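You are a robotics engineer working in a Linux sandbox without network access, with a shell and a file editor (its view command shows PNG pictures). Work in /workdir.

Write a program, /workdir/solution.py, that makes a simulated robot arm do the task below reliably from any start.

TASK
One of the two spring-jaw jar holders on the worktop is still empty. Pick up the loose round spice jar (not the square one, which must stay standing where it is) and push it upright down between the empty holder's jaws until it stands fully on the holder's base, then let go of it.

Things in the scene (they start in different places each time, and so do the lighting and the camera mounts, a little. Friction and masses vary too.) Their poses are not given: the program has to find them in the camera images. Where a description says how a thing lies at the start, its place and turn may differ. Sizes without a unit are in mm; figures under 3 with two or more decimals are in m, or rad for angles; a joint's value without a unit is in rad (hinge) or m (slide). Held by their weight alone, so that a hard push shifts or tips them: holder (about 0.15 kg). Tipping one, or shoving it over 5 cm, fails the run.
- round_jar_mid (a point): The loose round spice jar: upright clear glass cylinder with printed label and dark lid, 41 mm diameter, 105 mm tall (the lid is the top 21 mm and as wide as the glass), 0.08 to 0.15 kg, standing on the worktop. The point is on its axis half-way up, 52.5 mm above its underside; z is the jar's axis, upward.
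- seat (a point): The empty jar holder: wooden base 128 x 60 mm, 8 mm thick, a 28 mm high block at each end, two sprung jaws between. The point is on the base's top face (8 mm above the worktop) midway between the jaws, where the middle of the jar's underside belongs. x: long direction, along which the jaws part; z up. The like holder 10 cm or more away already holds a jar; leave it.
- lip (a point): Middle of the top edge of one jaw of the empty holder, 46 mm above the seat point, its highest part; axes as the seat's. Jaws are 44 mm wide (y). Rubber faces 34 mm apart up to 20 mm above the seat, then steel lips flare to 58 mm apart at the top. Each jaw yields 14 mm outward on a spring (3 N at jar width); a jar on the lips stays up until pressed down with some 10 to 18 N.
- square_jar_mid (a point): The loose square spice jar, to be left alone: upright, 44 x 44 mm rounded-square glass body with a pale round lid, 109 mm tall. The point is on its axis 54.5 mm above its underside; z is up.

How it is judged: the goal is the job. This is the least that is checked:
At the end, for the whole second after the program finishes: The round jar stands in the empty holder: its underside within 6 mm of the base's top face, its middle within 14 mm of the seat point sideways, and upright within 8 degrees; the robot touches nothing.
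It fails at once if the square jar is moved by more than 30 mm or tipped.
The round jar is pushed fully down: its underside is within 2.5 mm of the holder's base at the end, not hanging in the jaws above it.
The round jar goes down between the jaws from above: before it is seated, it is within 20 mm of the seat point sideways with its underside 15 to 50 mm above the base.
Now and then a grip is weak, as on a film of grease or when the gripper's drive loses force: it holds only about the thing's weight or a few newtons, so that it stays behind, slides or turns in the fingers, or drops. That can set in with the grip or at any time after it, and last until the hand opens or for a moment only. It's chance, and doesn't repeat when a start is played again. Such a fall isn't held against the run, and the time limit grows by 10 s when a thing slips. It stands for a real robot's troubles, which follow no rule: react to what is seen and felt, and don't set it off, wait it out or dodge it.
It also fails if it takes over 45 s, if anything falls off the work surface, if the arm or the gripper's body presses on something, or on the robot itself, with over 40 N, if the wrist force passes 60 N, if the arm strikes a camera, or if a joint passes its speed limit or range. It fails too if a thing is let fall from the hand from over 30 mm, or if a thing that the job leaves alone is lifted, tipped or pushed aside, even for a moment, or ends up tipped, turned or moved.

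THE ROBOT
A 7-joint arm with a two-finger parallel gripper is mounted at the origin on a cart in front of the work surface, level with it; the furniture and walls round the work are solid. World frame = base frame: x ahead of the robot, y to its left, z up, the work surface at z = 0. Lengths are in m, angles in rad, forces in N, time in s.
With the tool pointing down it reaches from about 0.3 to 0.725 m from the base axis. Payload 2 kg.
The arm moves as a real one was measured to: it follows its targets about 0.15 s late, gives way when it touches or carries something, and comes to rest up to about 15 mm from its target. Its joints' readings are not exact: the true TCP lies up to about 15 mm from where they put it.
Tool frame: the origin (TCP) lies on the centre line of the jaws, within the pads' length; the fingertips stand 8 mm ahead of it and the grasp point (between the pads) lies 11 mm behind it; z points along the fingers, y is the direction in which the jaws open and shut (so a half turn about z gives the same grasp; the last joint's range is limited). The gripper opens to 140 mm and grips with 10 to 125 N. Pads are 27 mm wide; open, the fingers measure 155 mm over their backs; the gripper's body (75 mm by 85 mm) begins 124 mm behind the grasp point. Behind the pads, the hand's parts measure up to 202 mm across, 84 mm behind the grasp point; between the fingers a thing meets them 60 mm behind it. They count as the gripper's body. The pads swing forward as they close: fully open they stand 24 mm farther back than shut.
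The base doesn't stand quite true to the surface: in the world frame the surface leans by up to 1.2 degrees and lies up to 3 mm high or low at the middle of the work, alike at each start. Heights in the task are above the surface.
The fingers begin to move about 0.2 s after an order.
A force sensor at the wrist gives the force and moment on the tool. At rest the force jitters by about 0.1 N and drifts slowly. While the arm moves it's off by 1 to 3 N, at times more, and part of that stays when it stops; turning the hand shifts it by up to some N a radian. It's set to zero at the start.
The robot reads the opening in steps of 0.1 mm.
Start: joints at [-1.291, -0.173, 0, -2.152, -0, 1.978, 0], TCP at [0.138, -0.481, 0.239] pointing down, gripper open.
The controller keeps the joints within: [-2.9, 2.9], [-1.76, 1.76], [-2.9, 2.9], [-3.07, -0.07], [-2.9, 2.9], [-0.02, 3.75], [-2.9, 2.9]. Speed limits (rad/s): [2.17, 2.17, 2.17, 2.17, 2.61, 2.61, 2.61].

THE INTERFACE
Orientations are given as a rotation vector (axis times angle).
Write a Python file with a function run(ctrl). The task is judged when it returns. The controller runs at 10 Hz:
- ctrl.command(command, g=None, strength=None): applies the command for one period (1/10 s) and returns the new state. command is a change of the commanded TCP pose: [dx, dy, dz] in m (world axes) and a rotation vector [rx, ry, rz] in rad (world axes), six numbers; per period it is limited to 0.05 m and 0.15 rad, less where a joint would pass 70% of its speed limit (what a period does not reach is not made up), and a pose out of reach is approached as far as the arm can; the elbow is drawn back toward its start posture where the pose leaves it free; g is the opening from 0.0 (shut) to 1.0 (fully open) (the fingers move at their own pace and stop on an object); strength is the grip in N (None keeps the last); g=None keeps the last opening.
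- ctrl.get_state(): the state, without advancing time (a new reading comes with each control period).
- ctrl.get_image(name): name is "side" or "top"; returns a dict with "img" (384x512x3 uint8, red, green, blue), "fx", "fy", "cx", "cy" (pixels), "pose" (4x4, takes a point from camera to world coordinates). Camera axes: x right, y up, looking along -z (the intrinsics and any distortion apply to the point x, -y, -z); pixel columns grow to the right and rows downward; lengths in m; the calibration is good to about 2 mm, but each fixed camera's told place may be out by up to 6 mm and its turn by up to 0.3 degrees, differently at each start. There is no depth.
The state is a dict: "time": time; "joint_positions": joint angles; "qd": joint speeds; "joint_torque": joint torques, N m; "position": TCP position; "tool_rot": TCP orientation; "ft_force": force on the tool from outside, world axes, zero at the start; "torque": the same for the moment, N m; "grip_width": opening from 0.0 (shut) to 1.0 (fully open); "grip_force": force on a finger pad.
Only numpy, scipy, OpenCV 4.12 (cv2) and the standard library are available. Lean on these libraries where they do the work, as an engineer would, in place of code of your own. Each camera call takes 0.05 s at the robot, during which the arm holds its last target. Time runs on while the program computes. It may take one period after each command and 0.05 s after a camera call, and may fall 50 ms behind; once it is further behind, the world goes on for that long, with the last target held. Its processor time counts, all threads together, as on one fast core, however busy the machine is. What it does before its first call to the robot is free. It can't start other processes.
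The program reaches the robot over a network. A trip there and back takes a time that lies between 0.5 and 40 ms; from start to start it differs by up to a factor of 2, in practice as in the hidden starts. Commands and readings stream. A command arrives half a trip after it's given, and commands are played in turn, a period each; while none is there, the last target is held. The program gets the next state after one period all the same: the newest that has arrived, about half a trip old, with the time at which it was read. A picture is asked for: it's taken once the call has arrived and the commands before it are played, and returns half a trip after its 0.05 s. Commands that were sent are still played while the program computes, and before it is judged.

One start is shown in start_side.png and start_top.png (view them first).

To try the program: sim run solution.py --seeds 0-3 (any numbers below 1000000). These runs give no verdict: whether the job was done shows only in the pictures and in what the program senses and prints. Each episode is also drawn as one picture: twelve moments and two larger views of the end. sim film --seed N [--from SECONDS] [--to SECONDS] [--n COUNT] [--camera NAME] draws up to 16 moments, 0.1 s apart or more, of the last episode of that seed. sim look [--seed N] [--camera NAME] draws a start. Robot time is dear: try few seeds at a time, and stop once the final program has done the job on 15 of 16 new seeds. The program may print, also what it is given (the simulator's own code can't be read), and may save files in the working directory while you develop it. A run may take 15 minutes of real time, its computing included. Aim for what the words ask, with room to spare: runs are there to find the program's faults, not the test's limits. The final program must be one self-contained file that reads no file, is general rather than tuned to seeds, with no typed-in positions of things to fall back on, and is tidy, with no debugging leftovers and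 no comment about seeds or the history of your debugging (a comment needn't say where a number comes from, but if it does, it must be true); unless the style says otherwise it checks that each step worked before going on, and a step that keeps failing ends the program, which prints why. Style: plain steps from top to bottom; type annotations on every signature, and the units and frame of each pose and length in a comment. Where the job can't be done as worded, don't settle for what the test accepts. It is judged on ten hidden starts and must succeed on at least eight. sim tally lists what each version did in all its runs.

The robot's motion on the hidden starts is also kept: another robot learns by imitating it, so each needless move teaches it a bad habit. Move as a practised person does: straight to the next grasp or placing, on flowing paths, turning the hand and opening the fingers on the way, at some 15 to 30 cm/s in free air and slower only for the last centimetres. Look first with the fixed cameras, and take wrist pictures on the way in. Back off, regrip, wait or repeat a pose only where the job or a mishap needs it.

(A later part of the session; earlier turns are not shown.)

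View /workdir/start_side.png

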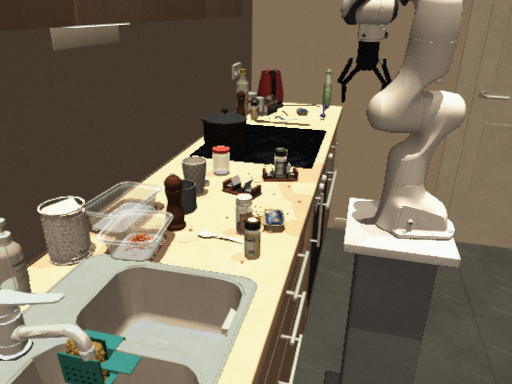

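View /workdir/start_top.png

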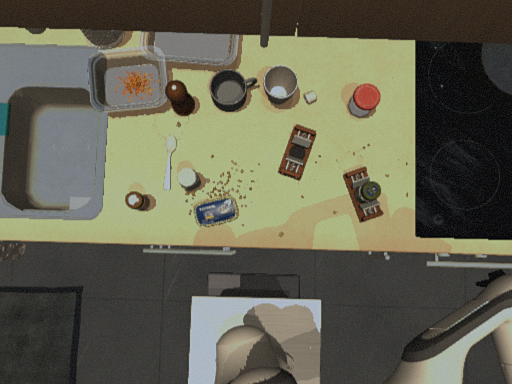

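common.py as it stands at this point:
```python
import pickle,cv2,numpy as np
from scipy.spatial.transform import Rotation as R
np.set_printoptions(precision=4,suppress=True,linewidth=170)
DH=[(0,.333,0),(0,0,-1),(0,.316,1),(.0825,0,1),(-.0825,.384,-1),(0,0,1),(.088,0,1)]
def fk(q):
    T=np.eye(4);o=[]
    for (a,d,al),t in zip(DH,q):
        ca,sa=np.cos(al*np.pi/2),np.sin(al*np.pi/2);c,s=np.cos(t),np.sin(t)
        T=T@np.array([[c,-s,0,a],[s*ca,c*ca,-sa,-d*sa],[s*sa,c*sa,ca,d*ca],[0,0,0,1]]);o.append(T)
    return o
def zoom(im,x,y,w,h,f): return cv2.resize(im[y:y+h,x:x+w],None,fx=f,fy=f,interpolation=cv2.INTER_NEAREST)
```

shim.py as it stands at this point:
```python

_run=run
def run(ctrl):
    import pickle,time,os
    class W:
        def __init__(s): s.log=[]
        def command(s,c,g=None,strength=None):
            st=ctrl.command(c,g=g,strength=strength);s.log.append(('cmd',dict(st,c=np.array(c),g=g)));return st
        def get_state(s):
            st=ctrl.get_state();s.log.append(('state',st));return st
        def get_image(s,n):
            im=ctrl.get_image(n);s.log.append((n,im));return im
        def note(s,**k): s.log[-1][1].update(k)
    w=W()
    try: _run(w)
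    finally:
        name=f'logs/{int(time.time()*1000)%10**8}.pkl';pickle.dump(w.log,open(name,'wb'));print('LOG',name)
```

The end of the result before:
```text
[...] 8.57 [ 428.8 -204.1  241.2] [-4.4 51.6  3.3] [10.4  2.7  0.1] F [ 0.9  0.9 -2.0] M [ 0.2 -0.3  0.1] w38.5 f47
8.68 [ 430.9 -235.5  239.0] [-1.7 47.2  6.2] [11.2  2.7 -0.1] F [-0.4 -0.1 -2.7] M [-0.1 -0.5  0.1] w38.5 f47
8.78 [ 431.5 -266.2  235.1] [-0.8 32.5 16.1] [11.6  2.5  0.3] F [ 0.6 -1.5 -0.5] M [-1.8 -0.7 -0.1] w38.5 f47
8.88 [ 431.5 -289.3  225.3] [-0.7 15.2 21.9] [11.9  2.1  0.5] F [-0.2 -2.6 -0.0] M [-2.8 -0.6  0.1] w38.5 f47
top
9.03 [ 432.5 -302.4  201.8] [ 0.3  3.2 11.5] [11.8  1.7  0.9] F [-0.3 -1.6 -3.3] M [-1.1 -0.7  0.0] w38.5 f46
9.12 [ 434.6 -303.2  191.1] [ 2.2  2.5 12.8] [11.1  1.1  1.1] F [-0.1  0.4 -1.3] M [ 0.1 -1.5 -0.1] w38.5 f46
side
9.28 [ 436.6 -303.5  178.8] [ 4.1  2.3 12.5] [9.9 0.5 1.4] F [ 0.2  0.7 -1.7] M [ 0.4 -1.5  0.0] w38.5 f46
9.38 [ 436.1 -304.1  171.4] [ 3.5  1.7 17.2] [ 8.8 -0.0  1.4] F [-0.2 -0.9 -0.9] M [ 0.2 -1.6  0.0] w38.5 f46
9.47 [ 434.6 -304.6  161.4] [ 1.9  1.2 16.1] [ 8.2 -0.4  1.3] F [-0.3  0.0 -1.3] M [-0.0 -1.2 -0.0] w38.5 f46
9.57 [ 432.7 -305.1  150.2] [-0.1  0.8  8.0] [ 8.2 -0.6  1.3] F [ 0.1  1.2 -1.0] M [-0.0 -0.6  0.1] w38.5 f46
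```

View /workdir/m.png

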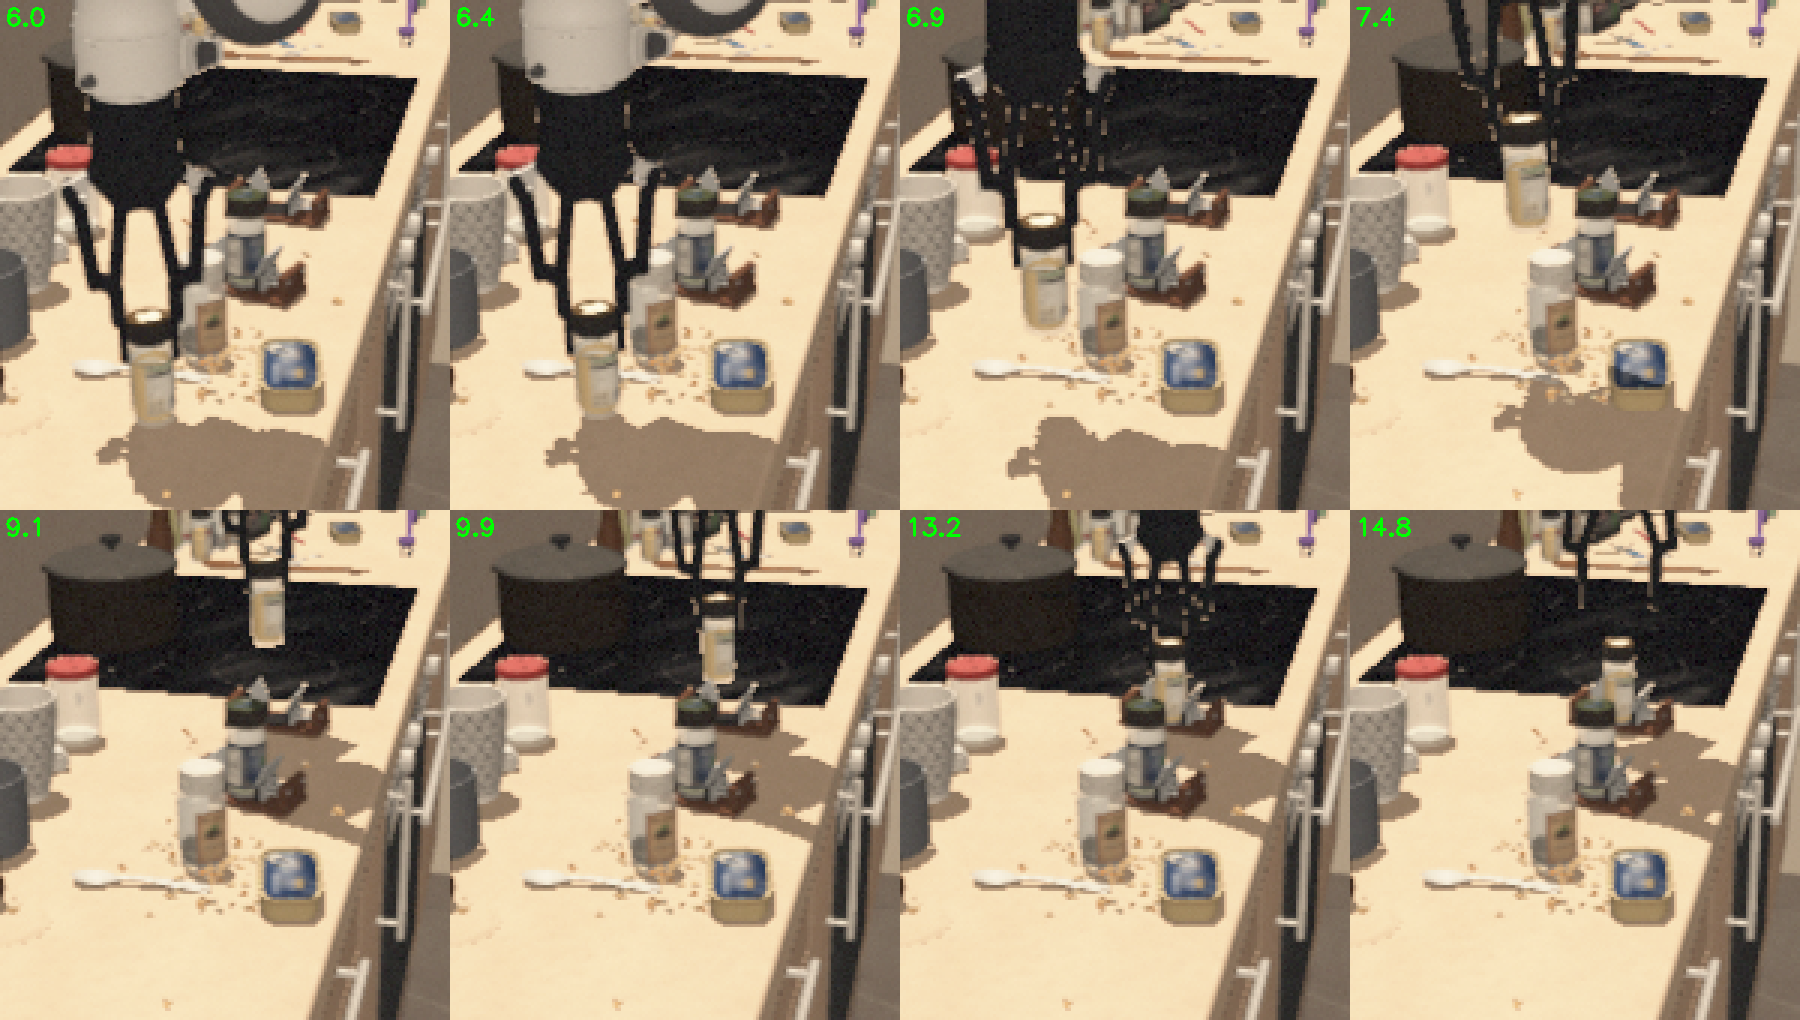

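```bash
cd /workdir; cat > fr.py <<'E'
from common import *
import glob,sys
def jac(q):
    F=fk(q);p=F[-1][:3,3]+.3429*F[-1][:3,2]
    return np.array([np.r_[np.cross(T[:3,2],p-T[:3,3]),T[:3,2]] for T in F]).T
def data(delta,mode):
  X=[];Y=[]
  for f in glob.glob('logs/*.pkl')[:2]+['e0']:
    if f=='e0':
        log,_=pickle.load(open('data/e0.pkl','rb'));S=[s for _,_,s in log];sent=np.array([p for p,_,_ in log]);ref=sent
    else:
        S=[s for k,s in pickle.load(open(f,'rb')) if k=='cmd'];sent=S[0]['position']+np.cumsum([s['c'][:3] for s in S],0);ref=np.array([s['ref'] for s in S])
    t=np.array([s['time'] for s in S]);h=np.zeros(7)
    tt=np.c_[t-.1,t].ravel()+np.tile([1e-4,0],len(t));ss=np.stack([np.r_[sent[:1],sent[:-1]],sent],1).reshape(-1,3)
    for i in range(1,len(S)):
        s=S[i];J=jac(s['joint_positions']);dq=s['joint_positions']-S[i-1]['joint_positions']
        h+=(np.sign(dq)-h)*(1-np.exp(-abs(dq)/delta))
        if abs(s['ft_force'][2])>3.5: continue
        cur=np.array([np.interp(t[i],tt,c) for c in ss.T])
        e=np.mean([[np.interp(t[i]-d,tt,c) for c in ss.T] for d in (.08,.12,.16)],0)-s['position']
        X.append(np.c_[J[:3,:6]*h[:6],J[:3]@s['qd'],J[:3,:6] if mode else np.zeros((3,0))]);Y.append(e)
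  return np.concatenate(X),np.concatenate(Y)
for mode in (0,1):
 for d in (.001,.003,.01,.03):
  X,Y=data(d,mode);c=np.linalg.lstsq(X.T@X+1e-1*np.eye(X.shape[1]),X.T@Y,rcond=None)[0];print(d,c,Y.reshape(-1,3).std(0)*1e3,(Y-X@c).reshape(-1,3).std(0)*1e3)
E
python3 fr.py
```

```text
0.001 [-0.0038  0.0036 -0.0044  0.0018  0.007   0.0185  0.0375] [5.6865 4.8385 3.6181] [3.2617 2.3237 2.5557]
0.003 [-0.0033  0.0039 -0.0037  0.0018  0.0066  0.019   0.0358] [5.6865 4.8385 3.6181] [3.3187 2.437  2.5292]
0.01 [-0.0025  0.0039 -0.0028  0.0019  0.0058  0.0197  0.034 ] [5.6865 4.8385 3.6181] [3.4801 2.6127 2.5611]
0.03 [-0.0021  0.0035 -0.0024  0.0017  0.0048  0.0186  0.0336] [5.6865 4.8385 3.6181] [4.0201 2.851  2.6031]
0.001 [-0.0048  0.0039 -0.0049  0.002   0.0076  0.0182  0.038  -0.0299  0.0043  0.029   0.0081  0.0084 -0.008 ] [5.6865 4.8385 3.6181] [3.2514 2.297  2.1717]
0.003 [-0.0039  0.0045 -0.004   0.0021  0.0072  0.0191  0.0358 -0.0293  0.0027  0.0282  0.0063  0.0086 -0.0069] [5.6865 4.8385 3.6181] [3.3235 2.4045 2.1299]
0.01 [-0.0027  0.0047 -0.0029  0.0022  0.0063  0.0212  0.0332 -0.0271  0.0002  0.0247  0.0031  0.0109 -0.0057] [5.6865 4.8385 3.6181] [3.4884 2.5578 2.2439]
0.03 [-0.0022  0.0043 -0.0024  0.002   0.0051  0.0196  0.0327 -0.0253 -0.001   0.0206  0.0012  0.0149 -0.0029] [5.6865 4.8385 3.6181] [4.0365 2.7872 2.3676]
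```

```bash
cd /workdir; cat > fr.py <<'E'
from common import *
import glob,sys
def jac(q):
    F=fk(q);p=F[-1][:3,3]+.3429*F[-1][:3,2]
    return np.array([np.r_[np.cross(T[:3,2],p-T[:3,3]),T[:3,2]] for T in F]).T
def data(delta,lag):
  X=[];Y=[]
  for f in sorted(glob.glob('logs/*.pkl'))[:2]:
    S=[s for k,s in pickle.load(open(f,'rb')) if k=='cmd'];sent=S[0]['position']+np.cumsum([s['c'][:3] for s in S],0);ref=np.array([s['ref'] for s in S])
    r=R.from_rotvec(S[0]['tool_rot']);RS=[]
    for s in S: r=R.from_rotvec(s['c'][3:])*r;RS.append(r)
    t=np.array([s['time'] for s in S]);h=np.zeros(7);H=[h.copy()]
    tt=np.c_[t-.1,t].ravel()+np.tile([1e-4,0],len(t));ss=np.stack([np.r_[sent[:1],sent[:-1]],sent],1).reshape(-1,3)
    for i in range(1,len(S)):
        s=S[i];J=jac(s['joint_positions']);dq=np.linalg.pinv(J)@np.r_[ref[i]-ref[i-1],0,0,0]
        h+=(np.sign(dq)-h)*(1-np.exp(-abs(dq)/delta));H.append(h.copy())
        if abs(s['ft_force'][2])>3.5 or i<3: continue
        e=np.mean([[np.interp(t[i]-d,tt,c) for c in ss.T] for d in np.array([-.04,0,.04])+lag],0)-s['position']
        er=(RS[i-1]*R.from_rotvec(s['tool_rot']).inv()).as_rotvec()
        W=np.array([1,1,1,.3,.3,.05])
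        X.append(W[:,None]*J*(H[-2]+H[-3])/2);Y.append(W*np.r_[e,er])
  return np.concatenate(X),np.concatenate(Y)
for lag in (.13,.15):
 for d in (.001,.003,.01):
  X,Y=data(d,lag);c=np.linalg.lstsq(X.T@X+1e-1*np.eye(X.shape[1]),X.T@Y,rcond=None)[0];print(d,c,Y.reshape(-1,6).std(0)*1e3,(Y-X@c).reshape(-1,6).std(0)*1e3)
E
python3 fr.py
```

```text
0.001 [-0.0008  0.0048  0.0013 -0.0003  0.0124  0.0144  0.0161] [5.9485 4.1416 3.7513 3.083  5.0595 0.8185] [4.4024 4.5336 3.3998 3.4614 3.9206 0.3992]
0.003 [-0.0012  0.0053  0.0015 -0.0007  0.0156  0.0146  0.0173] [5.9485 4.1416 3.7513 3.083  5.0595 0.8185] [4.5583 4.383  3.4059 3.1103 3.6161 0.2812]
0.01 [-0.0023  0.006   0.002  -0.      0.0196  0.0174  0.0168] [5.9485 4.1416 3.7513 3.083  5.0595 0.8185] [4.564  4.046  3.3265 2.3586 3.1057 0.2358]
0.001 [-0.0038  0.0036 -0.0022 -0.0015  0.0086  0.0127  0.0117] [5.9495 2.8586 2.8704 3.083  5.0595 0.8185] [4.0593 4.1064 2.9249 3.2366 3.8724 0.3817]
0.003 [-0.0036  0.0041 -0.0017 -0.0017  0.0114  0.0131  0.0132] [5.9495 2.8586 2.8704 3.083  5.0595 0.8185] [4.2571 4.0845 2.9101 2.9214 3.5736 0.2577]
0.01 [-0.0043  0.0049 -0.0005 -0.0011  0.0154  0.0159  0.0134] [5.9495 2.8586 2.8704 3.083  5.0595 0.8185] [4.3844 3.7391 2.7916 2.2535 3.0588 0.1981]
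```

```bash
cd /workdir; cat > solution.py <<'E'
"""Stand the loose round spice jar in the empty spring-jaw holder.

The jar and the holder are found in the fixed cameras. Cameras and joint readings are each
several millimetres off, so on the way in the program also sights the wrist's round cap (top
camera) and the fingers (side camera) and ties arm, cameras and things together in one
estimate. It grips the jar from above, carries it over the other jars, presses it home by
feel, lets go and checks by sight.

Units are m, rad, N and s; picture coordinates are pixels (column, row). The world frame is the
robot's base frame. A hand pose is [x, y, z, yaw, pitch]: the TCP in the world frame as the
joint readings put it, the world heading of the closing direction, and the hand's lean about
that direction (0 points straight down).
"""
from __future__ import annotations

import itertools
from dataclasses import dataclass
from typing import Any, Callable, Sequence

import cv2
import numpy as np
from scipy import interpolate, linalg, optimize, signal
from scipy.spatial.transform import Rotation

Array = np.ndarray
UP = np.array([0.0, 0.0, 1.0])  # world frame

# Things (m).
JAR_RADIUS = 0.0205
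JAR_HEIGHT = 0.105
LID_EDGE = 0.085  # the dark lid's lower edge above the jar's underside
BASE_THICKNESS = 0.008  # the seat above the worktop
LIP_HEIGHT = 0.046  # the jaws' tops above the seat

# Robot. Links are modified Denavit-Hartenberg rows: a (m), d (m), twist (quarter turns).
LINKS = ((0, 0.333, 0), (0, 0, -1), (0, 0.316, 1), (0.0825, 0, 1), (-0.0825, 0.384, -1),
         (0, 0, 1), (0.088, 0, 1))
TCP_OFFSET = 0.3429  # m along z of the last link's frame
JOINT_PLAY = np.array([0, 0.005, 0, 0.001, 0.012, 0.014, 0.014])  # rad a moving joint trails by
FULL_OPENING = 0.140  # m
PERIOD = 0.1  # s per command
PICTURE_TIME = 0.05  # s per camera call

# The job. Heights and openings in m, forces in N, speeds in m/s.
GRIP_HEIGHT = 0.073  # the TCP above the jar's underside; keeps the fingertips clear of the lips
CARRY_HEIGHT = 0.140  # the carried jar's underside above the worktop; clears the other jars
PICK_OPENING = 0.082
RELEASE_OPENING = 0.072
GRIP_FORCE = 60.0
SEATING_FORCE = 21.0  # more than the jaws can resist
BUMP_FORCE = 14.0
FREE_SPEED = 0.28
PRESS_SPEED = 0.045
ATTEMPTS = 4


class Mishap(Exception):
    """A step did not work; the job may go on after a fresh look."""


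class Failure(Exception):
    """The job cannot go on."""


# ------------------------------------------------------------------------------ geometry

def box(xs: Sequence[float], ys: Sequence[float], zs: Sequence[float]) -> Array:
    """The corners of an axis-aligned box, in the units and frame of the bounds."""
    return np.array(list(itertools.product(xs, ys, zs)), float)


def ring(radius: float, z: float = 0.0, count: int = 32) -> Array:
    """Points on a circle about the z axis, in the units of the arguments."""
    angles = np.linspace(0, 2 * np.pi, count, endpoint=False)
    return np.c_[radius * np.cos(angles), radius * np.sin(angles), np.full(count, z)]


def transform(frame: Array, points: Array) -> Array:
    """Take points (m) from a 4x4 frame's own coordinates to the world's."""
    return points @ frame[:3, :3].T + frame[:3, 3]


def link_frames(joints: Array) -> Array:
    """World 4x4 frames (m) of the seven links for joint angles (rad); the last is the tool's."""
    frames = [np.eye(4)]
    for (a, d, twist), angle in zip(LINKS, joints):
        c, s, ct, st = np.cos(angle), np.sin(angle), 1 - abs(twist), twist
        frames.append(frames[-1] @ np.array([[c, -s, 0, a], [s * ct, c * ct, -st, -d * st],
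                                             [s * st, c * st, ct, d * ct], [0, 0, 0, 1]]))
    frames[-1][:3, 3] += TCP_OFFSET * frames[-1][:3, 2]
    return np.array(frames[1:])


def hand_rotation(yaw: float, pitch: float) -> Rotation:
    """Tool-to-world rotation for a hand pose's yaw and pitch (rad)."""
    return Rotation.from_euler("ZY", [yaw - np.pi / 2, np.pi + pitch])


def finger_pads(opening: float) -> tuple[list[Array], Array]:
    """The two pads' corners and the point between their tips (m, tool frame) at an opening (m)."""
    swing = np.arcsin(opening / 0.2 - 0.049)  # rad, of the fingers' 0.1 m links
    tip = 0.008 - 0.1 * (1 - np.cos(swing))
    pads = [box((-0.0135, 0.0135), (side * opening / 2, side * (opening / 2 + 0.0075)),
                (tip - 0.06, tip)) for side in (-1, 1)]
    return pads, tip * UP


def holder_parts() -> list[tuple[Array, tuple[int, int, int]]]:
    """The empty holder as convex parts (m, seat frame), lowest first, each with its layer."""
    wood, steel, mat = (255, 0, 0), (0, 255, 0), (0, 0, 255)
    parts = [(box((-64, 64), (-30, 30), (-8, 0)), wood), (ring(20), mat)]  # mm
    for end in (-1, 1):
        for rod in ((-16, -10), (-4.5, 4.5), (10, 16)):
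            parts.append((box((end * 19, end * 54), rod, (10,)), steel))
        parts.append((box((end * 54, end * 64), (-30, 30), (0, 20)), wood))
        parts.append((np.r_[box((end * 17, end * 19), (-22, 22), (0, 20)),
                            box((end * 29, end * 33), (-22, 22), (46,))], steel))
    return [(corners / 1000, layer) for corners, layer in parts]


HOLDER = holder_parts()
LID = np.r_[ring(0.0197, LID_EDGE), ring(0.0197, 0.104)]  # m, from the standing jar's underside
CAP_CENTRE = np.array([0.089, 0.070, 0.0])  # m, sixth link's frame: the wrist's dark cap
CAP = CAP_CENTRE + Rotation.from_euler("xz", [np.pi / 2, -0.18]).apply(ring(0.0342))


# -------------------------------------------------------------------------------- vision

class Picture:
    """One camera picture with its calibration as told."""

    def __init__(self, name: str, shot: dict[str, Any]) -> None:
        self.name = name
        self.rgb = cv2.GaussianBlur(shot["img"].astype(np.float32), (0, 0), 0.6)
        self.gray = cv2.transform(self.rgb, np.full((1, 3), 1 / 3))
        self.focal = np.array([shot["fx"], -shot["fy"]])  # px
        self.centre = np.array([shot["cx"], shot["cy"]])  # px
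        self.pose = np.array(shot["pose"])  # camera to world, m

    def project(self, points: Array, error: Array = np.zeros(6)) -> Array:
        """Pixels of world points (m); error is the camera's world shift (m) and turn (rad)."""
        axes = Rotation.from_rotvec(error[3:]).as_matrix() @ self.pose[:3, :3]
        local = (points - self.pose[:3, 3] - error[:3]) @ axes
        return self.centre + self.focal * local[..., :2] / -local[..., 2:]

    def locate(self, pixels: Array, height: float) -> Array:
        """World points (m) seen at the pixels, given their world height (m)."""
        flat = (pixels - self.centre) / self.focal
        rays = flat @ self.pose[:3, :2].T - self.pose[:3, 2]
        return self.pose[:3, 3] + rays * (height - self.pose[2, 3]) / rays[..., 2:]

    def warmth(self) -> Array:
        """Red against blue. Shadows hardly change it; wood is warm, steel and glass are not."""
        red, _, blue = cv2.split(self.rgb)
        return (red - blue) / (red + blue + 20)

    def in_reach(self) -> Array:
        """Mask of the pixels that show the worktop ahead of the robot and within its reach."""
        rows, columns = np.indices(self.gray.shape)
        x, y, _ = np.moveaxis(self.locate(np.dstack([columns, rows]), 0.0), -1, 0)  # m, world
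        return (x > 0.28) & (np.hypot(x, y) < 0.725)


def correlate(image: Array, template: Array) -> Array:
    """Normalised correlation with an odd-sized square template centred on each pixel."""
    padded = cv2.copyMakeBorder(image, *[len(template) // 2] * 4, cv2.BORDER_REPLICATE)
    return cv2.matchTemplate(padded, template.astype(np.float32), cv2.TM_CCOEFF_NORMED)


def draw_holder(top: Picture, seat: Array, yaw: float, corner: Array, size: int) -> Array:
    """Wood, steel and mat coverage of a square patch for a seat point (m, world) and yaw (rad)."""
    scale = 4
    canvas = np.zeros((size * scale, size * scale, 3), np.uint8)
    turn = Rotation.from_euler("z", yaw)
    for corners, layer in HOLDER:
        pixels = (top.project(turn.apply(corners) + seat) - corner + 0.5) * scale - 0.5
        hull = cv2.convexHull(np.round(pixels * 16).astype(np.int32))
        cv2.fillConvexPoly(canvas, hull, layer, shift=4)
    patch = cv2.resize(canvas, (size, size), interpolation=cv2.INTER_AREA)
    return cv2.GaussianBlur(patch.astype(np.float32) / 255, (0, 0), 0.8)


def fit_holder(top: Picture, warmth: Array, seat: Array, yaw: float) -> tuple[float, Array]:
    """Refine an empty holder's pose: the share of the patch it explains, and the seat's pixel."""
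    size = 73  # px
    corner = np.round(top.project(seat)).astype(int) - size // 2
    near = cv2.dilate(draw_holder(top, seat, yaw, corner, size).sum(2), np.ones((7, 7))) > 0.5
    seen = cv2.getRectSubPix(warmth, (size, size), (corner + size // 2).tolist())[near]
    unit = np.array([0.001, 0.001, 0.0])  # m, world: the fit moves in mm and in 0.02 rad

    def misfit(move: Array) -> Array:
        wood, steel, mat = draw_holder(top, seat + move * unit, yaw + move[2] * 0.02, corner, size)[near].T
        layers = np.c_[wood, steel + mat, np.ones(len(seen))]
        return (layers @ np.linalg.lstsq(layers, seen, rcond=None)[0] - seen) / seen.std()

    def slopes(move: Array) -> Array:
        return np.transpose([misfit(move + d) - misfit(move - d) for d in np.eye(3) / 2])

    fit = optimize.least_squares(misfit, np.zeros(3), slopes, x_scale=5, xtol=0.01, max_nfev=10)
    return 1 - np.mean(fit.fun ** 2), top.project(seat + fit.x * unit)


def find_seat(top: Picture) -> Array | None:
    """The pixel of the empty holder's seat point. The full holder fits the model far worse."""
    warmth = top.warmth()
    middle = top.locate(top.centre, BASE_THICKNESS)  # m, world
    yaws = np.radians(np.arange(-90, 90, 10))
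    scores = np.array([correlate(warmth, draw_holder(top, middle, yaw, top.centre - 32, 65) @ [1, -1, -1])
                       for yaw in yaws])
    best = scores.max(axis=0) * top.in_reach()
    fits = []
    for _ in range(2):
        column, row = cv2.minMaxLoc(best)[3]
        cv2.circle(best, (column, row), 30, 0, -1)
        seat = top.locate(np.array([column, row]), BASE_THICKNESS)
        fits.append(fit_holder(top, warmth, seat, yaws[scores[:, row, column].argmax()]))
    explained, pixel = max(fits, key=lambda fit: fit[0])
    return pixel if explained > 0.62 else None


def find_standing_jar(top: Picture) -> Array | None:
    """Roughly, the underside (m, world) of the jar whose lid is a brown ring round a pale logo."""
    rim = top.project(top.locate(top.centre, JAR_HEIGHT) + [JAR_RADIUS, 0, 0])
    radius = np.hypot(*np.mgrid[-13:14, -13:14]) / np.linalg.norm(rim - top.centre)  # lid radii
    steps = [0.45, 0.7, 0.9, 1.1]
    score = (correlate(top.warmth(), np.interp(radius, steps, [-1, 1, 1, 0]))
             + correlate(np.log(top.gray + 10), np.interp(radius, steps, [1, -1, -1, 0.4]))) / 2
    _, best, _, pixel = cv2.minMaxLoc(score * top.in_reach())
    return top.locate(np.array(pixel), JAR_HEIGHT) - JAR_HEIGHT * UP if best > 0.6 else None


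def match_outlines(picture: Picture, shapes: list[Array], reach: int) -> tuple[Array, float]:
    """The shift (px, up to reach) that lays convex shapes (px) on dark things, and its score."""
    points, normals = [], []
    for shape in shapes:
        hull = cv2.convexHull(shape.astype(np.float32))[:, 0]
        for start, side in zip(hull, np.roll(hull, -1, axis=0) - hull):
            count = int(np.ceil(np.linalg.norm(side) / 1.5))
            points += [start + side * (i + 0.5) / count for i in range(count)]
            normals += [np.array([side[1], -side[0]]) / count] * count
    lengths = np.linalg.norm(normals, axis=1)
    gradient = cv2.merge([cv2.Sobel(picture.gray, cv2.CV_32F, *order, scale=1 / 8)
                          for order in ((1, 0), (0, 1))])
    shift = np.zeros(2)
    for steps in (np.arange(-reach, reach + 1.0), np.linspace(-1, 1, 21)):
        shifts = shift + np.array(list(itertools.product(steps, steps)))
        sampled = cv2.remap(gradient, np.float32(shifts[:, None] + points), None, cv2.INTER_CUBIC)
        outward = (sampled * normals).sum(axis=2) / lengths
        scores = np.sqrt(np.maximum(outward, 0)) @ lengths / lengths.sum()
        shift = shifts[scores.argmax()]
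    return shift, scores.max()


def find_lid_edge(side: Picture, error: Array, underside: Array, low: float, high: float) -> float | None:
    """How far (m, low to high) an upright jar is above an expected underside (m, world).

    The mark is the step from the black lid to the pale glass. The lowest one counts, since the
    background above the lid can show such steps too and the glass below it can't.
    """
    toward = side.pose[:3, 3] - underside
    angles = np.arctan2(toward[1], toward[0]) + np.linspace(-0.5, 0.5, 7)
    front = underside + JAR_RADIUS * np.c_[np.cos(angles), np.sin(angles), np.zeros(7)]
    band = 12  # mm of lid and of glass that are compared
    rises = np.arange(round(low * 1000) - band, round(high * 1000) + band + 1) / 1000
    pixels = side.project(front + (LID_EDGE + rises)[:, None, None] * UP, error)
    profile = cv2.remap(side.gray, np.float32(pixels), None, cv2.INTER_LINEAR).mean(axis=1)
    sums = np.convolve(profile, np.ones(band) / band, "valid")
    glass, lid = sums[:-band - 1], sums[band + 1:]
    peaks, _ = signal.find_peaks((glass - lid) * (glass > 2 * lid), height=20, prominence=10)
    return rises[band + peaks[0]] if len(peaks) else None


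# ------------------------------------------------------------------------------ estimate

class Scene:
    """A Kalman estimate of everything that isn't known exactly, all in the world frame."""

    JOINTS = slice(0, 7)  # rad, true angles less readings
    CAMERA = {"top": slice(7, 13), "side": slice(13, 19)}  # m and rad, true pose less told
    WORKTOP = slice(19, 22)  # height (m) at the middle of the arm's reach, slopes along x and y
    JAR = slice(22, 24)  # m, x and y of the middle of the jar's underside
    SEAT = slice(24, 26)  # m, x and y of the seat point

    def __init__(self) -> None:
        camera = [0.003] * 3 + [0.0025] * 3
        self.mean = np.zeros(26)
        self.covariance = np.diag([0.007] * 7 + camera * 2 + [0.002, 0.01, 0.01] + [1] * 4) ** 2
        self.jar_rise = 0.0  # m, the middle of the jar's underside above the worktop
        self.jar_axis = UP  # from the jar's underside to its lid

    def above_worktop(self, state: Array, xy: Array, height: float) -> Array:
        """The world point (m) at a height (m) over the worktop."""
        return np.r_[xy, height + state[self.WORKTOP] @ [1, xy[0] - 0.5, xy[1]]]

    def jar(self, state: Array) -> Array:
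        """The middle of the jar's underside (m, world) where it last rested."""
        return self.above_worktop(state, state[self.JAR], self.jar_rise)

    def seat(self, state: Array) -> Array:
        """The seat point (m, world)."""
        return self.above_worktop(state, state[self.SEAT], BASE_THICKNESS)

    def frames(self, state: Array, joints: Array) -> Array:
        """The links' true world frames (m) for joint readings (rad)."""
        return link_frames(joints + state[self.JOINTS])

    def error(self, picture: Picture) -> Array:
        """The world shift (m) and turn (rad) of the picture's camera from its told pose."""
        return self.mean[self.CAMERA[picture.name]]

    def guess(self, part: slice, point: Array, spread: float = 0.02) -> None:
        """Forget where the jar or the seat was and start from a world point and a spread (m)."""
        self.mean[part] = point[:2]
        self.covariance[part, :] = self.covariance[:, part] = 0
        self.covariance[part, part] = np.eye(2) * spread ** 2

    def observe(self, picture: Picture, point: Callable[[Array], Array], pixel: Array, noise: float) -> bool:
        """Take in the pixel at which a world point was seen, unless it contradicts the rest."""
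        def predict(state: Array) -> Array:
            return picture.project(point(state), state[self.CAMERA[picture.name]])

        slopes = optimize.approx_fprime(self.mean, predict, 1e-6)
        surprise = pixel - predict(self.mean)
        spread = slopes @ self.covariance @ slopes.T + np.eye(2) * noise ** 2
        if surprise @ linalg.solve(spread, surprise) > 16:
            return False
        gain = self.covariance @ slopes.T @ linalg.inv(spread)
        self.mean = self.mean + gain @ surprise
        self.covariance = self.covariance - gain @ spread @ gain.T
        return True

    def sight(self, picture: Picture, point: Callable[[Array], Array], solids: list[Array],
              reach: int, noise: float) -> bool:
        """Look for dark solids (m, world) that carry a point, within reach (px) of the estimate."""
        error = self.error(picture)
        shift, score = match_outlines(picture, [picture.project(s, error) for s in solids], reach)
        pixel = picture.project(point(self.mean), error) + shift
        return score > 3.0 and self.observe(picture, point, pixel, noise)

    def sight_lid(self, picture: Picture, reach: int) -> bool:
        """Sight the standing jar's lid within reach (px)."""
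        return self.sight(picture, lambda state: self.jar(state) + 0.095 * UP,
                          [LID + self.jar(self.mean)], reach, 0.4)

    def sight_cap(self, top: Picture, joints: Array) -> bool:
        """Sight the wrist's cap at joint readings (rad)."""
        return self.sight(top, lambda state: transform(self.frames(state, joints)[5], CAP_CENTRE),
                          [transform(self.frames(self.mean, joints)[5], CAP)], 14, 0.5)

    def sight_fingers(self, side: Picture, joints: Array, opening: float) -> bool:
        """Sight the finger pads at joint readings (rad) and an opening (m)."""
        pads, tip = finger_pads(opening)
        tool = self.frames(self.mean, joints)[6]
        return self.sight(side, lambda state: transform(self.frames(state, joints)[6], tip),
                          [transform(tool, pad) for pad in pads], 7, 0.6)

    def aim(self, point: Array, held: Array, turn: Array, joints: Array) -> Array:
        """The hand pose, of given yaw and pitch, that puts a tool-frame point on a world one (m)."""
        read, true = link_frames(joints)[6], self.frames(self.mean, joints)[6]
        arm = true[:3, :3] @ read[:3, :3].T @ hand_rotation(*turn).apply(held)
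        return np.r_[point - arm - (true - read)[:3, 3], turn]


# -------------------------------------------------------------------------------- motion

def plan_path(poses: list[Array], speeds: list[float], blend: float = 0.05) -> interpolate.BSpline:
    """Hand pose against time (s), by legs of given speeds (m/s) with corners rounded (m)."""
    acceleration = 0.7  # m/s^2
    scale = np.array([1, 1, 1, 0.3, 0.3])  # a radian of turn counts as 0.3 m
    corners = np.array(poses) * scale
    along = np.linspace(0, 1, 40)[1:, None]
    points, limits = [corners[0]], [0.0]
    for i in range(1, len(corners) - 1):
        enter, leave = [corners[i] + leg * min(0.49, blend / (np.linalg.norm(leg) + 1e-9))
                        for leg in corners[[i - 1, i + 1]] - corners[i]]
        points += list(points[-1] + (enter - points[-1]) * along)
        points += list((1 - along) ** 2 * enter + 2 * along * (1 - along) * corners[i] + along ** 2 * leave)
        limits += [speeds[i - 1]] * len(along) + list(np.linspace(speeds[i - 1], speeds[i], len(along)))
    points += list(points[-1] + (corners[-1] - points[-1]) * along)
    limits += [speeds[-1]] * (len(along) - 1) + [0.0]
    steps = np.linalg.norm(np.diff(points, axis=0), axis=1) + 1e-9
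    travelled = np.r_[0, np.cumsum(steps)]
    speed = np.sqrt(np.min(np.square(limits) + 2 * acceleration * abs(travelled[:, None] - travelled), axis=1))
    times = np.r_[0, np.cumsum(2 * steps / (speed[1:] + speed[:-1]))]
    return interpolate.make_interp_spline(times, np.array(points) / scale, k=1)


def shifted(pose: Array, rise: float) -> Array:
    """The hand pose raised by a world height (m)."""
    return pose + np.r_[rise * UP, 0, 0]


@dataclass
class Glance:
    """A picture to take on the move, once the path's pose meets a condition."""
    when: Callable[[Array], bool]
    camera: str
    use: Callable[[Picture, Array], Any]  # is given the picture and its joint readings (rad)


class Arm:
    """Steers the arm to hand poses, making up for its friction and sag."""

    def __init__(self, ctrl: Any) -> None:
        self.ctrl = ctrl
        self.state = ctrl.get_state()
        self.sent_position = np.array(self.state["position"])  # m, world: the controller's target
        self.sent_rotation = Rotation.from_rotvec(self.state["tool_rot"])
        closing = self.sent_rotation.apply([0, 1, 0])
        self.pose = np.r_[self.sent_position, np.arctan2(closing[1], closing[0]) % (2 * np.pi), 0]
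        self.home = self.pose  # out of the cameras' way
        self.recent = [self.pose] * 3
        self.trim = np.zeros(6)  # m and rad, world: added to the target
        self.heading = np.zeros(7)  # which way each joint last moved, -1 to 1

    @property
    def joints(self) -> Array:
        """Joint readings (rad)."""
        return np.array(self.state["joint_positions"])

    @property
    def opening(self) -> float:
        """The gap between the pads (m)."""
        return self.state["grip_width"] * FULL_OPENING

    @property
    def force(self) -> Array:
        """The force on the tool (N, world axes)."""
        return np.array(self.state["ft_force"])

    def holds_jar(self) -> bool:
        """Whether the fingers stand at the jar's width."""
        return 0.033 < self.opening < 0.046

    def picture(self, camera: str) -> Picture:
        """Take a picture."""
        return Picture(camera, self.ctrl.get_image(camera))

    def step(self, pose: Array, opening: float | None = None, strength: float | None = None,
             steer: Sequence[float] = (1, 1, 1)) -> None:
        """Head for a hand pose for one period; steer picks the world axes that are corrected."""
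        rotation = hand_rotation(*pose[3:])
        frames = link_frames(self.joints)
        axes = frames[:, :3, 2]
        jacobian = np.c_[np.cross(axes, frames[6, :3, 3] - frames[:, :3, 3]), axes].T
        motion = np.r_[pose[:3] - self.pose[:3], (rotation * hand_rotation(*self.pose[3:]).inv()).as_rotvec()]
        turns = np.linalg.pinv(jacobian) @ motion * all(steer)
        self.heading += (np.sign(turns) - self.heading) * (1 - np.exp(-abs(turns) / 0.004))
        lead = self.trim + jacobian @ (JOINT_PLAY * self.heading)
        position, target = pose[:3] + lead[:3], Rotation.from_rotvec(lead[3:]) * rotation
        change = np.r_[position - self.sent_position, (target * self.sent_rotation.inv()).as_rotvec()]
        self.state = self.ctrl.command(change, g=None if opening is None else opening / FULL_OPENING,
                                       strength=strength)
        self.pose, self.sent_position, self.sent_rotation = pose, position, target

        # The arm is due where it was sent 0.15 s ago. Lag along the path is no error.
        self.recent = self.recent[1:] + [pose]
        due = (self.recent[0] + self.recent[1]) / 2
        velocity = (pose - self.recent[0])[:3] / (2 * PERIOD)
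        miss = due[:3] - self.state["position"]
        miss -= velocity * (miss @ velocity) / (velocity @ velocity + 0.05 ** 2)
        twist = (hand_rotation(*due[3:]) * Rotation.from_rotvec(self.state["tool_rot"]).inv()).as_rotvec()
        self.trim = np.clip(self.trim + np.r_[0.3 * miss * steer, 0.1 * twist * all(steer)], -0.025, 0.025)

    def follow(self, path: interpolate.BSpline, opening: float | None = None,
               goal: Callable[[], Array] | None = None, glances: Sequence[Glance] = (),
               carrying: bool = False) -> None:
        """Run along a path, bending it toward a goal pose that glances on the way may move."""
        duration, time, pending = path.t[-1], 0.0, list(glances)
        bend = np.zeros(5)
        taken = None
        while time < duration or taken:
            due = next((g for g in pending if g.when(path(min(time + PERIOD, duration)))), None)
            time = min(time + PERIOD + (PICTURE_TIME if due else 0), duration)
            if goal:
                bend += np.clip((goal() - path(duration) - bend) * 0.6, -0.008, 0.008)
            before = self.state
            self.step(path(time) + bend, opening)
            if taken:
                taken[0].use(taken[1], self.joints_at_picture(before))
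            if carrying and not self.holds_jar():
                raise Mishap("the jar slipped out of the fingers")
            if np.linalg.norm(self.force) > BUMP_FORCE:
                raise Mishap("the hand bumped into something")
            taken = (due, self.picture(due.camera)) if due else None
            pending = [g for g in pending if g is not due]

    def joints_at_picture(self, before: dict[str, Any]) -> Array:
        """Joint readings (rad) at a picture taken between the given state and the present one."""
        ends = [[state[key] for state in (before, self.state)] for key in ("time", "joint_positions", "qd")]
        return interpolate.CubicHermiteSpline(*ends)(self.state["time"] - PERIOD - PICTURE_TIME)

    def stop(self) -> None:
        """Hold the arm where it is, which also takes off any load."""
        self.step(np.r_[self.state["position"], self.pose[3:]], steer=(0, 0, 0))


def way_to(start: Array, end: Array) -> list[Array]:
    """Hand poses from start to end, bowed outward if the line passes too near the robot's base."""
    middle = (start + end) / 2
    radius = np.hypot(*middle[:2])  # m
    if radius > 0.38 or np.linalg.norm((end - start)[:2]) < 0.3:
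        return [start, end]
    line = np.linspace(start, end, 12)
    line[:, :2] *= 1 + (0.38 / radius - 1) * np.sin(np.linspace(0, np.pi, 12))[:, None] ** 2
    return list(line)


# --------------------------------------------------------------------------------- steps

@dataclass
class Grip:
    """How the jar sits in the hand."""
    underside: Array  # m, tool frame: the middle of the jar's underside
    pitch: float  # rad: the hand's pitch at which the jar is upright


def facing_yaw(side: Picture, point: Array) -> float:
    """The yaw (rad) that shows the side camera both fingers apart at a world point (m)."""
    ray = point - side.pose[:3, 3]
    return (np.arctan2(ray[1], ray[0]) - np.pi / 2) % (2 * np.pi)


def locate_seat(scene: Scene, top: Picture) -> None:
    """Find the empty holder."""
    pixel = find_seat(top)
    if pixel is None:
        raise Failure("no empty holder in sight")
    scene.guess(Scene.SEAT, top.locate(pixel, BASE_THICKNESS))
    scene.observe(top, scene.seat, pixel, 0.3)


def locate_standing_jar(scene: Scene, top: Picture, side: Picture) -> bool:
    """Find the round jar if it stands on the worktop."""
    underside = find_standing_jar(top)
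    if underside is None:
        return False
    scene.jar_rise, scene.jar_axis = 0.0, UP
    scene.guess(Scene.JAR, underside)
    if not scene.sight_lid(top, 4):
        return False
    scene.sight_lid(side, 8)
    return True


def pick(arm: Arm, scene: Scene, yaw: float) -> Grip:
    """Come down over the jar, sighting the hand on the way, and close on it."""
    turn, upright_pitch = np.array([yaw, 0.0]), 0.0
    held = hand_rotation(*turn).inv().apply(-GRIP_HEIGHT * scene.jar_axis)  # m, tool frame

    def goal() -> Array:
        return scene.aim(scene.jar(scene.mean), held, turn, arm.joints)

    def within(distance: float) -> Callable[[Array], bool]:
        return lambda pose: np.linalg.norm((pose - end)[:3]) < distance

    def use_fingers(side: Picture, joints: Array) -> None:
        scene.sight_fingers(side, joints, arm.opening)

    end = goal()
    if np.linalg.norm((arm.pose - end)[:2]) < 0.015:
        path, glances = plan_path([arm.pose, end], [0.1]), []
    else:
        over = np.r_[end[:2], 0.185, turn]
        way = way_to(arm.pose, over)
        path = plan_path(way + [shifted(end, 0.04), end], [FREE_SPEED] * (len(way) - 1) + [0.14, 0.08])
        glances = [Glance(within(over[2] - end[2] + 0.015), "top", scene.sight_cap),
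                   Glance(within(0.05), "side", use_fingers), Glance(within(0.025), "side", use_fingers)]
    arm.follow(path, PICK_OPENING, goal, glances)
    for _ in range(10):
        arm.step(goal())
        if np.linalg.norm(arm.pose[:3] - arm.state["position"]) < 0.004:
            break

    for _ in range(12):
        arm.step(arm.pose, 0.0, GRIP_FORCE / 2)
        if arm.state["grip_force"] > GRIP_FORCE / 4 or arm.opening < 0.03:
            break
    arm.step(arm.pose, 0.0, GRIP_FORCE)
    if not arm.holds_jar():
        raise Mishap("the fingers did not close on the jar")
    if arm.state["grip_force"] < GRIP_FORCE / 4:
        raise Mishap("the grip is weak")
    tool = scene.frames(scene.mean, arm.joints)[6]
    underside = transform(linalg.inv(tool), scene.jar(scene.mean)) * [1, 0, 1]  # the pads centre it
    return Grip(underside, upright_pitch)


def carry(arm: Arm, scene: Scene, grip: Grip, yaw: float) -> None:
    """Take the jar over the other jars to just above the lips, watching it for sliding."""
    turn = np.array([yaw, grip.pitch])
    hover = LIP_HEIGHT + 0.012  # m, the jar's underside above the seat

    def goal() -> Array:
        return scene.aim(scene.seat(scene.mean) + hover * UP, grip.underside, turn, arm.joints)

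    def check_slide(side: Picture, joints: Array) -> None:
        tool = scene.frames(scene.mean, joints)[6]
        rise = find_lid_edge(side, scene.error(side), transform(tool, grip.underside), -0.042, 0.01)
        print("slide", arm.state["time"], rise)
        if rise is not None and abs(rise) > 0.004:
            grip.underside = grip.underside + tool[:3, :3].T @ (rise * UP)

    start, end = arm.pose, goal()
    over = shifted(end, CARRY_HEIGHT - BASE_THICKNESS - hover)
    lifted = np.r_[start[:2], over[2], start[3:]]
    way = way_to(lifted, over)
    path = plan_path([start] + way + [end], [0.2] + [FREE_SPEED] * (len(way) - 1) + [0.16])
    glances = [Glance(lambda pose: pose[2] > over[2] - 0.03, "side", check_slide),
               Glance(lambda pose: np.linalg.norm((pose - over)[:2]) < 0.03, "top", scene.sight_cap),
               Glance(lambda pose: np.linalg.norm((pose - end)[:3]) < 0.05, "side", check_slide)]
    arm.follow(path, None, goal, glances, carrying=True)


def press(arm: Arm, scene: Scene, grip: Grip) -> None:
    """Push the jar down between the jaws until the base stops it."""
    turn = arm.pose[3:]
    tip_corners = np.concatenate(finger_pads(2 * JAR_RADIUS)[0])  # m, tool frame
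    height = arm.state["position"][2]  # m, world
    pushing = 0
    for _ in range(60):
        seat = scene.seat(scene.mean)
        tool = scene.frames(scene.mean, arm.joints)[6]
        underside = transform(tool, grip.underside) - seat  # m, world axes
        if not arm.holds_jar():
            raise Mishap("the jar slipped out of the fingers")
        if transform(tool, tip_corners)[:, 2].min() - seat[2] < LIP_HEIGHT + 0.006:
            raise Mishap("the fingers slid down the jar")
        stalled = height - arm.state["position"][2] < 0.001
        height = arm.state["position"][2]
        if arm.force[2] > SEATING_FORCE and stalled or np.linalg.norm(arm.force) > 35:
            break
        speed = PRESS_SPEED
        if underside[2] > LIP_HEIGHT - 0.006 and arm.force[2] < 5:  # line up before entering the lips
            speed *= np.interp(np.linalg.norm(underside[:2]), [0.003, 0.007], [1, 0.1])
        pose = scene.aim(seat, grip.underside, turn, arm.joints)
        pose[2] = arm.pose[2] - speed * PERIOD
        arm.step(pose, steer=(1, 1, 0))
    else:
        raise Mishap("the jar did not get down to the base")
    side = arm.picture("side")
    rise = find_lid_edge(side, scene.error(side), seat, -0.012, 0.055)
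    print("press", underside, arm.force, rise)
    if (underside[2] if rise is None else rise) > 0.012:
        raise Mishap("the jar stopped short of the base")


def let_go(arm: Arm) -> None:
    """Take the load off, open the fingers and rise clear of the jar."""
    start, unloaded = arm.pose, np.r_[arm.pose[:2], arm.state["position"][2], arm.pose[3:]]
    arm.step((start + unloaded) / 2, steer=(0, 0, 0))
    for _ in range(8):
        arm.step(unloaded, RELEASE_OPENING, steer=(0, 0, 0))
        if arm.opening > 0.052:
            break
    else:
        raise Failure("the fingers do not open")
    arm.follow(plan_path([arm.pose, shifted(arm.pose, 0.075)], [0.2]))
    arm.step(arm.pose)


def check_seated(arm: Arm, scene: Scene) -> None:
    """See that the lid is where a seated jar's belongs."""
    side = arm.picture("side")
    rise = find_lid_edge(side, scene.error(side), scene.seat(scene.mean), -0.015, 0.055)
    print("check", rise)
    if rise is None or abs(rise) > 0.008:
        raise Mishap("the jar is not seen standing on the holder's base")


def run(ctrl: Any) -> None:
    """Do the job."""
    cv2.setNumThreads(1)
    arm, scene = Arm(ctrl), Scene()
    try:
        top, side = arm.picture("top"), arm.picture("side")
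        locate_seat(scene, top)
        if not locate_standing_jar(scene, top, side):
            raise Failure("no round jar in sight")
        yaw = facing_yaw(side, scene.jar(scene.mean))
        grip = pick(arm, scene, yaw)
        carry(arm, scene, grip, yaw)
        press(arm, scene, grip)
        let_go(arm)
        check_seated(arm, scene)
        print("The jar stands in the holder.")
    except (Mishap, Failure) as failure:
        print(f"Stopped: {failure}.")
        arm.stop()
        for _ in range(12):
            arm.step(arm.pose)
        arm.picture("side")
        arm.follow(plan_path([arm.pose, shifted(arm.pose, 0.03)], [0.2]))
        arm.follow(plan_path([arm.pose, arm.home], [0.28]))
        arm.picture("side"), arm.picture("top")
E
cat > shim.py <<'E'

_run=run
_step=Arm.step
def _s(self,pose,*a,**k):
    _step(self,pose,*a,**k);self.ctrl.note(ref=pose[:3].copy(),trim=self.trim[:3].copy())
Arm.step=_s
_obs=Scene.observe
def _o(self,pic,point,pixel,noise):
    r=pixel-pic.project(point(self.mean),self.error(pic));ok=_obs(self,pic,point,pixel,noise);OBS.append(f"{pic.name}({r[0]:.1f},{r[1]:.1f}){'' if ok else 'REJ'}");SC[:]=[self];return ok
Scene.observe=_o
OBS=[];SC=[]
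INJECT=None
def run(ctrl):
    import pickle,time,os
    np.set_printoptions(precision=4,suppress=True,linewidth=200)
    class W:
        def __init__(s): s.log=[];s.g=None;s.mem={}
        def command(s,c,g=None,strength=None):
            if g is not None: s.g=g
            if INJECT: g,strength=INJECT(s,s.g,strength)
            st=ctrl.command(c,g=g,strength=strength);s.st=st;s.log.append(('cmd',dict(st,c=np.array(c),g=g)));return st
        def get_state(s):
            st=s.st=ctrl.get_state();s.log.append(('state',st));return st
        def get_image(s,n):
            im=ctrl.get_image(n);s.log.append((n,im));return im
        def note(s,**k): s.log[-1][1].update(k)
    w=W()
    try: _run(w)
    finally:
        w.log[0][1]['x']=SC[0].mean if SC else None
        name=f'logs/{int(time.time()*1000)%10**8}.pkl';pickle.dump(w.log,open(name,'wb'));print(' '.join(OBS));print('LOG',name)
E
cat > t4.py <<'E'
from solution import *
import pickle,glob,time
print(hand_rotation(np.radians(196),0).as_matrix().round(2), hand_rotation(np.radians(180),.5).as_matrix().round(2))
for f in sorted(glob.glob('logs/*.pkl'))[:2]:
    L=pickle.load(open(f,'rb'));t0=time.process_time()
    top,side=[Picture(k,s) for k,s in L if k in('top','side')][:2]
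    sc=Scene();locate_seat(sc,top);print(locate_standing_jar(sc,top,side),sc.mean[22:],time.process_time()-t0)
    S=[s for k,s in L if k=='cmd'];sp=interpolate.CubicHermiteSpline([s['time'] for s in S],[s['joint_positions'] for s in S],[s['qd'] for s in S]);held=None
    for i,(k,im) in enumerate(L):
        if k=='cmd' and im['grip_force']>50 and held is None: held=transform(linalg.inv(sc.frames(sc.mean,im['joint_positions'])[6]),sc.jar(sc.mean));print('held',held);held[1]=0
        nxt=[s for kk,s in L[i:] if kk=='cmd']
        if k not in('top','side') or i<4 or not nxt: continue
        q=sp(nxt[0]['time']-.15);p=Picture(k,im);t0=time.process_time()
        if k=='top': r=sc.sight_cap(p,q)
        elif held is None: r=sc.sight_fingers(p,q,nxt[0]['grip_width']*.14)
        else: r=find_lid_edge(p,sc.error(p),transform(sc.frames(sc.mean,q)[6],held),-.042,.01),find_lid_edge(p,sc.error(p),sc.seat(sc.mean),-.015,.055)
        print(k,round(nxt[0]['time'],1),r,round(time.process_time()-t0,3))
E
python3 t4.py
```

```text
[[ 0.28 -0.96 -0.  ]
 [-0.96 -0.28  0.  ]
 [-0.    0.   -1.  ]] [[-0.   -1.   -0.  ]
 [-0.88  0.   -0.48]
 [ 0.48  0.   -0.88]]
True [ 0.44105833  0.15113675  0.45116824 -0.04067217] 0.29621584599999995
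top 1.7 True 0.015
top 2.5 True 0.014
top 3.1 True 0.015
side 3.4 True 0.007
side 3.6 True 0.006
side 4.4 True 0.006
side 4.8 True 0.007
top 5.0 True 0.012
held [0.00516109 0.0008906  0.07652557]
side 6.0 (np.float64(0.001), np.float64(0.047)) 0.001
side 6.4 (np.float64(0.0), np.float64(0.044)) 0.001
side 6.8 (np.float64(-0.001), np.float64(0.046)) 0.001
side 7.4 (np.float64(0.001), np.float64(0.044)) 0.001
top 7.8 True 0.015
side 8.0 (np.float64(0.002), None) 0.001
side 8.8 (np.float64(0.002), None) 0.001
top 8.9 True 0.013
side 11.8 (np.float64(0.002), np.float64(0.0)) 0.001
side 13.4 (np.float64(-0.031), np.float64(0.0)) 0.001
True [ 0.43146066  0.2144499   0.42082208 -0.30310161] 0.2564426919999998
top 1.7 True 0.016
top 2.5 True 0.016
top 3.3 True 0.019
side 3.6 True 0.008
side 3.8 True 0.007
side 4.6 True 0.008
side 5.0 True 0.008
top 5.2 True 0.012
held [0.0058629  0.00180223 0.07586803]
side 6.1 (np.float64(0.001), None) 0.001
side 6.6 (np.float64(0.0), None) 0.001
side 7.0 (np.float64(-0.003), None) 0.001
side 7.6 (np.float64(0.0), None) 0.001
top 9.0 True 0.014
side 9.3 (np.float64(0.001), None) 0.001
side 10.0 (np.float64(0.002), None) 0.0
top 10.2 True 0.01
side 13.3 (np.float64(0.006), np.float64(-0.003)) 0.001
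side 15.0 (None, np.float64(-0.003)) 0.001
```

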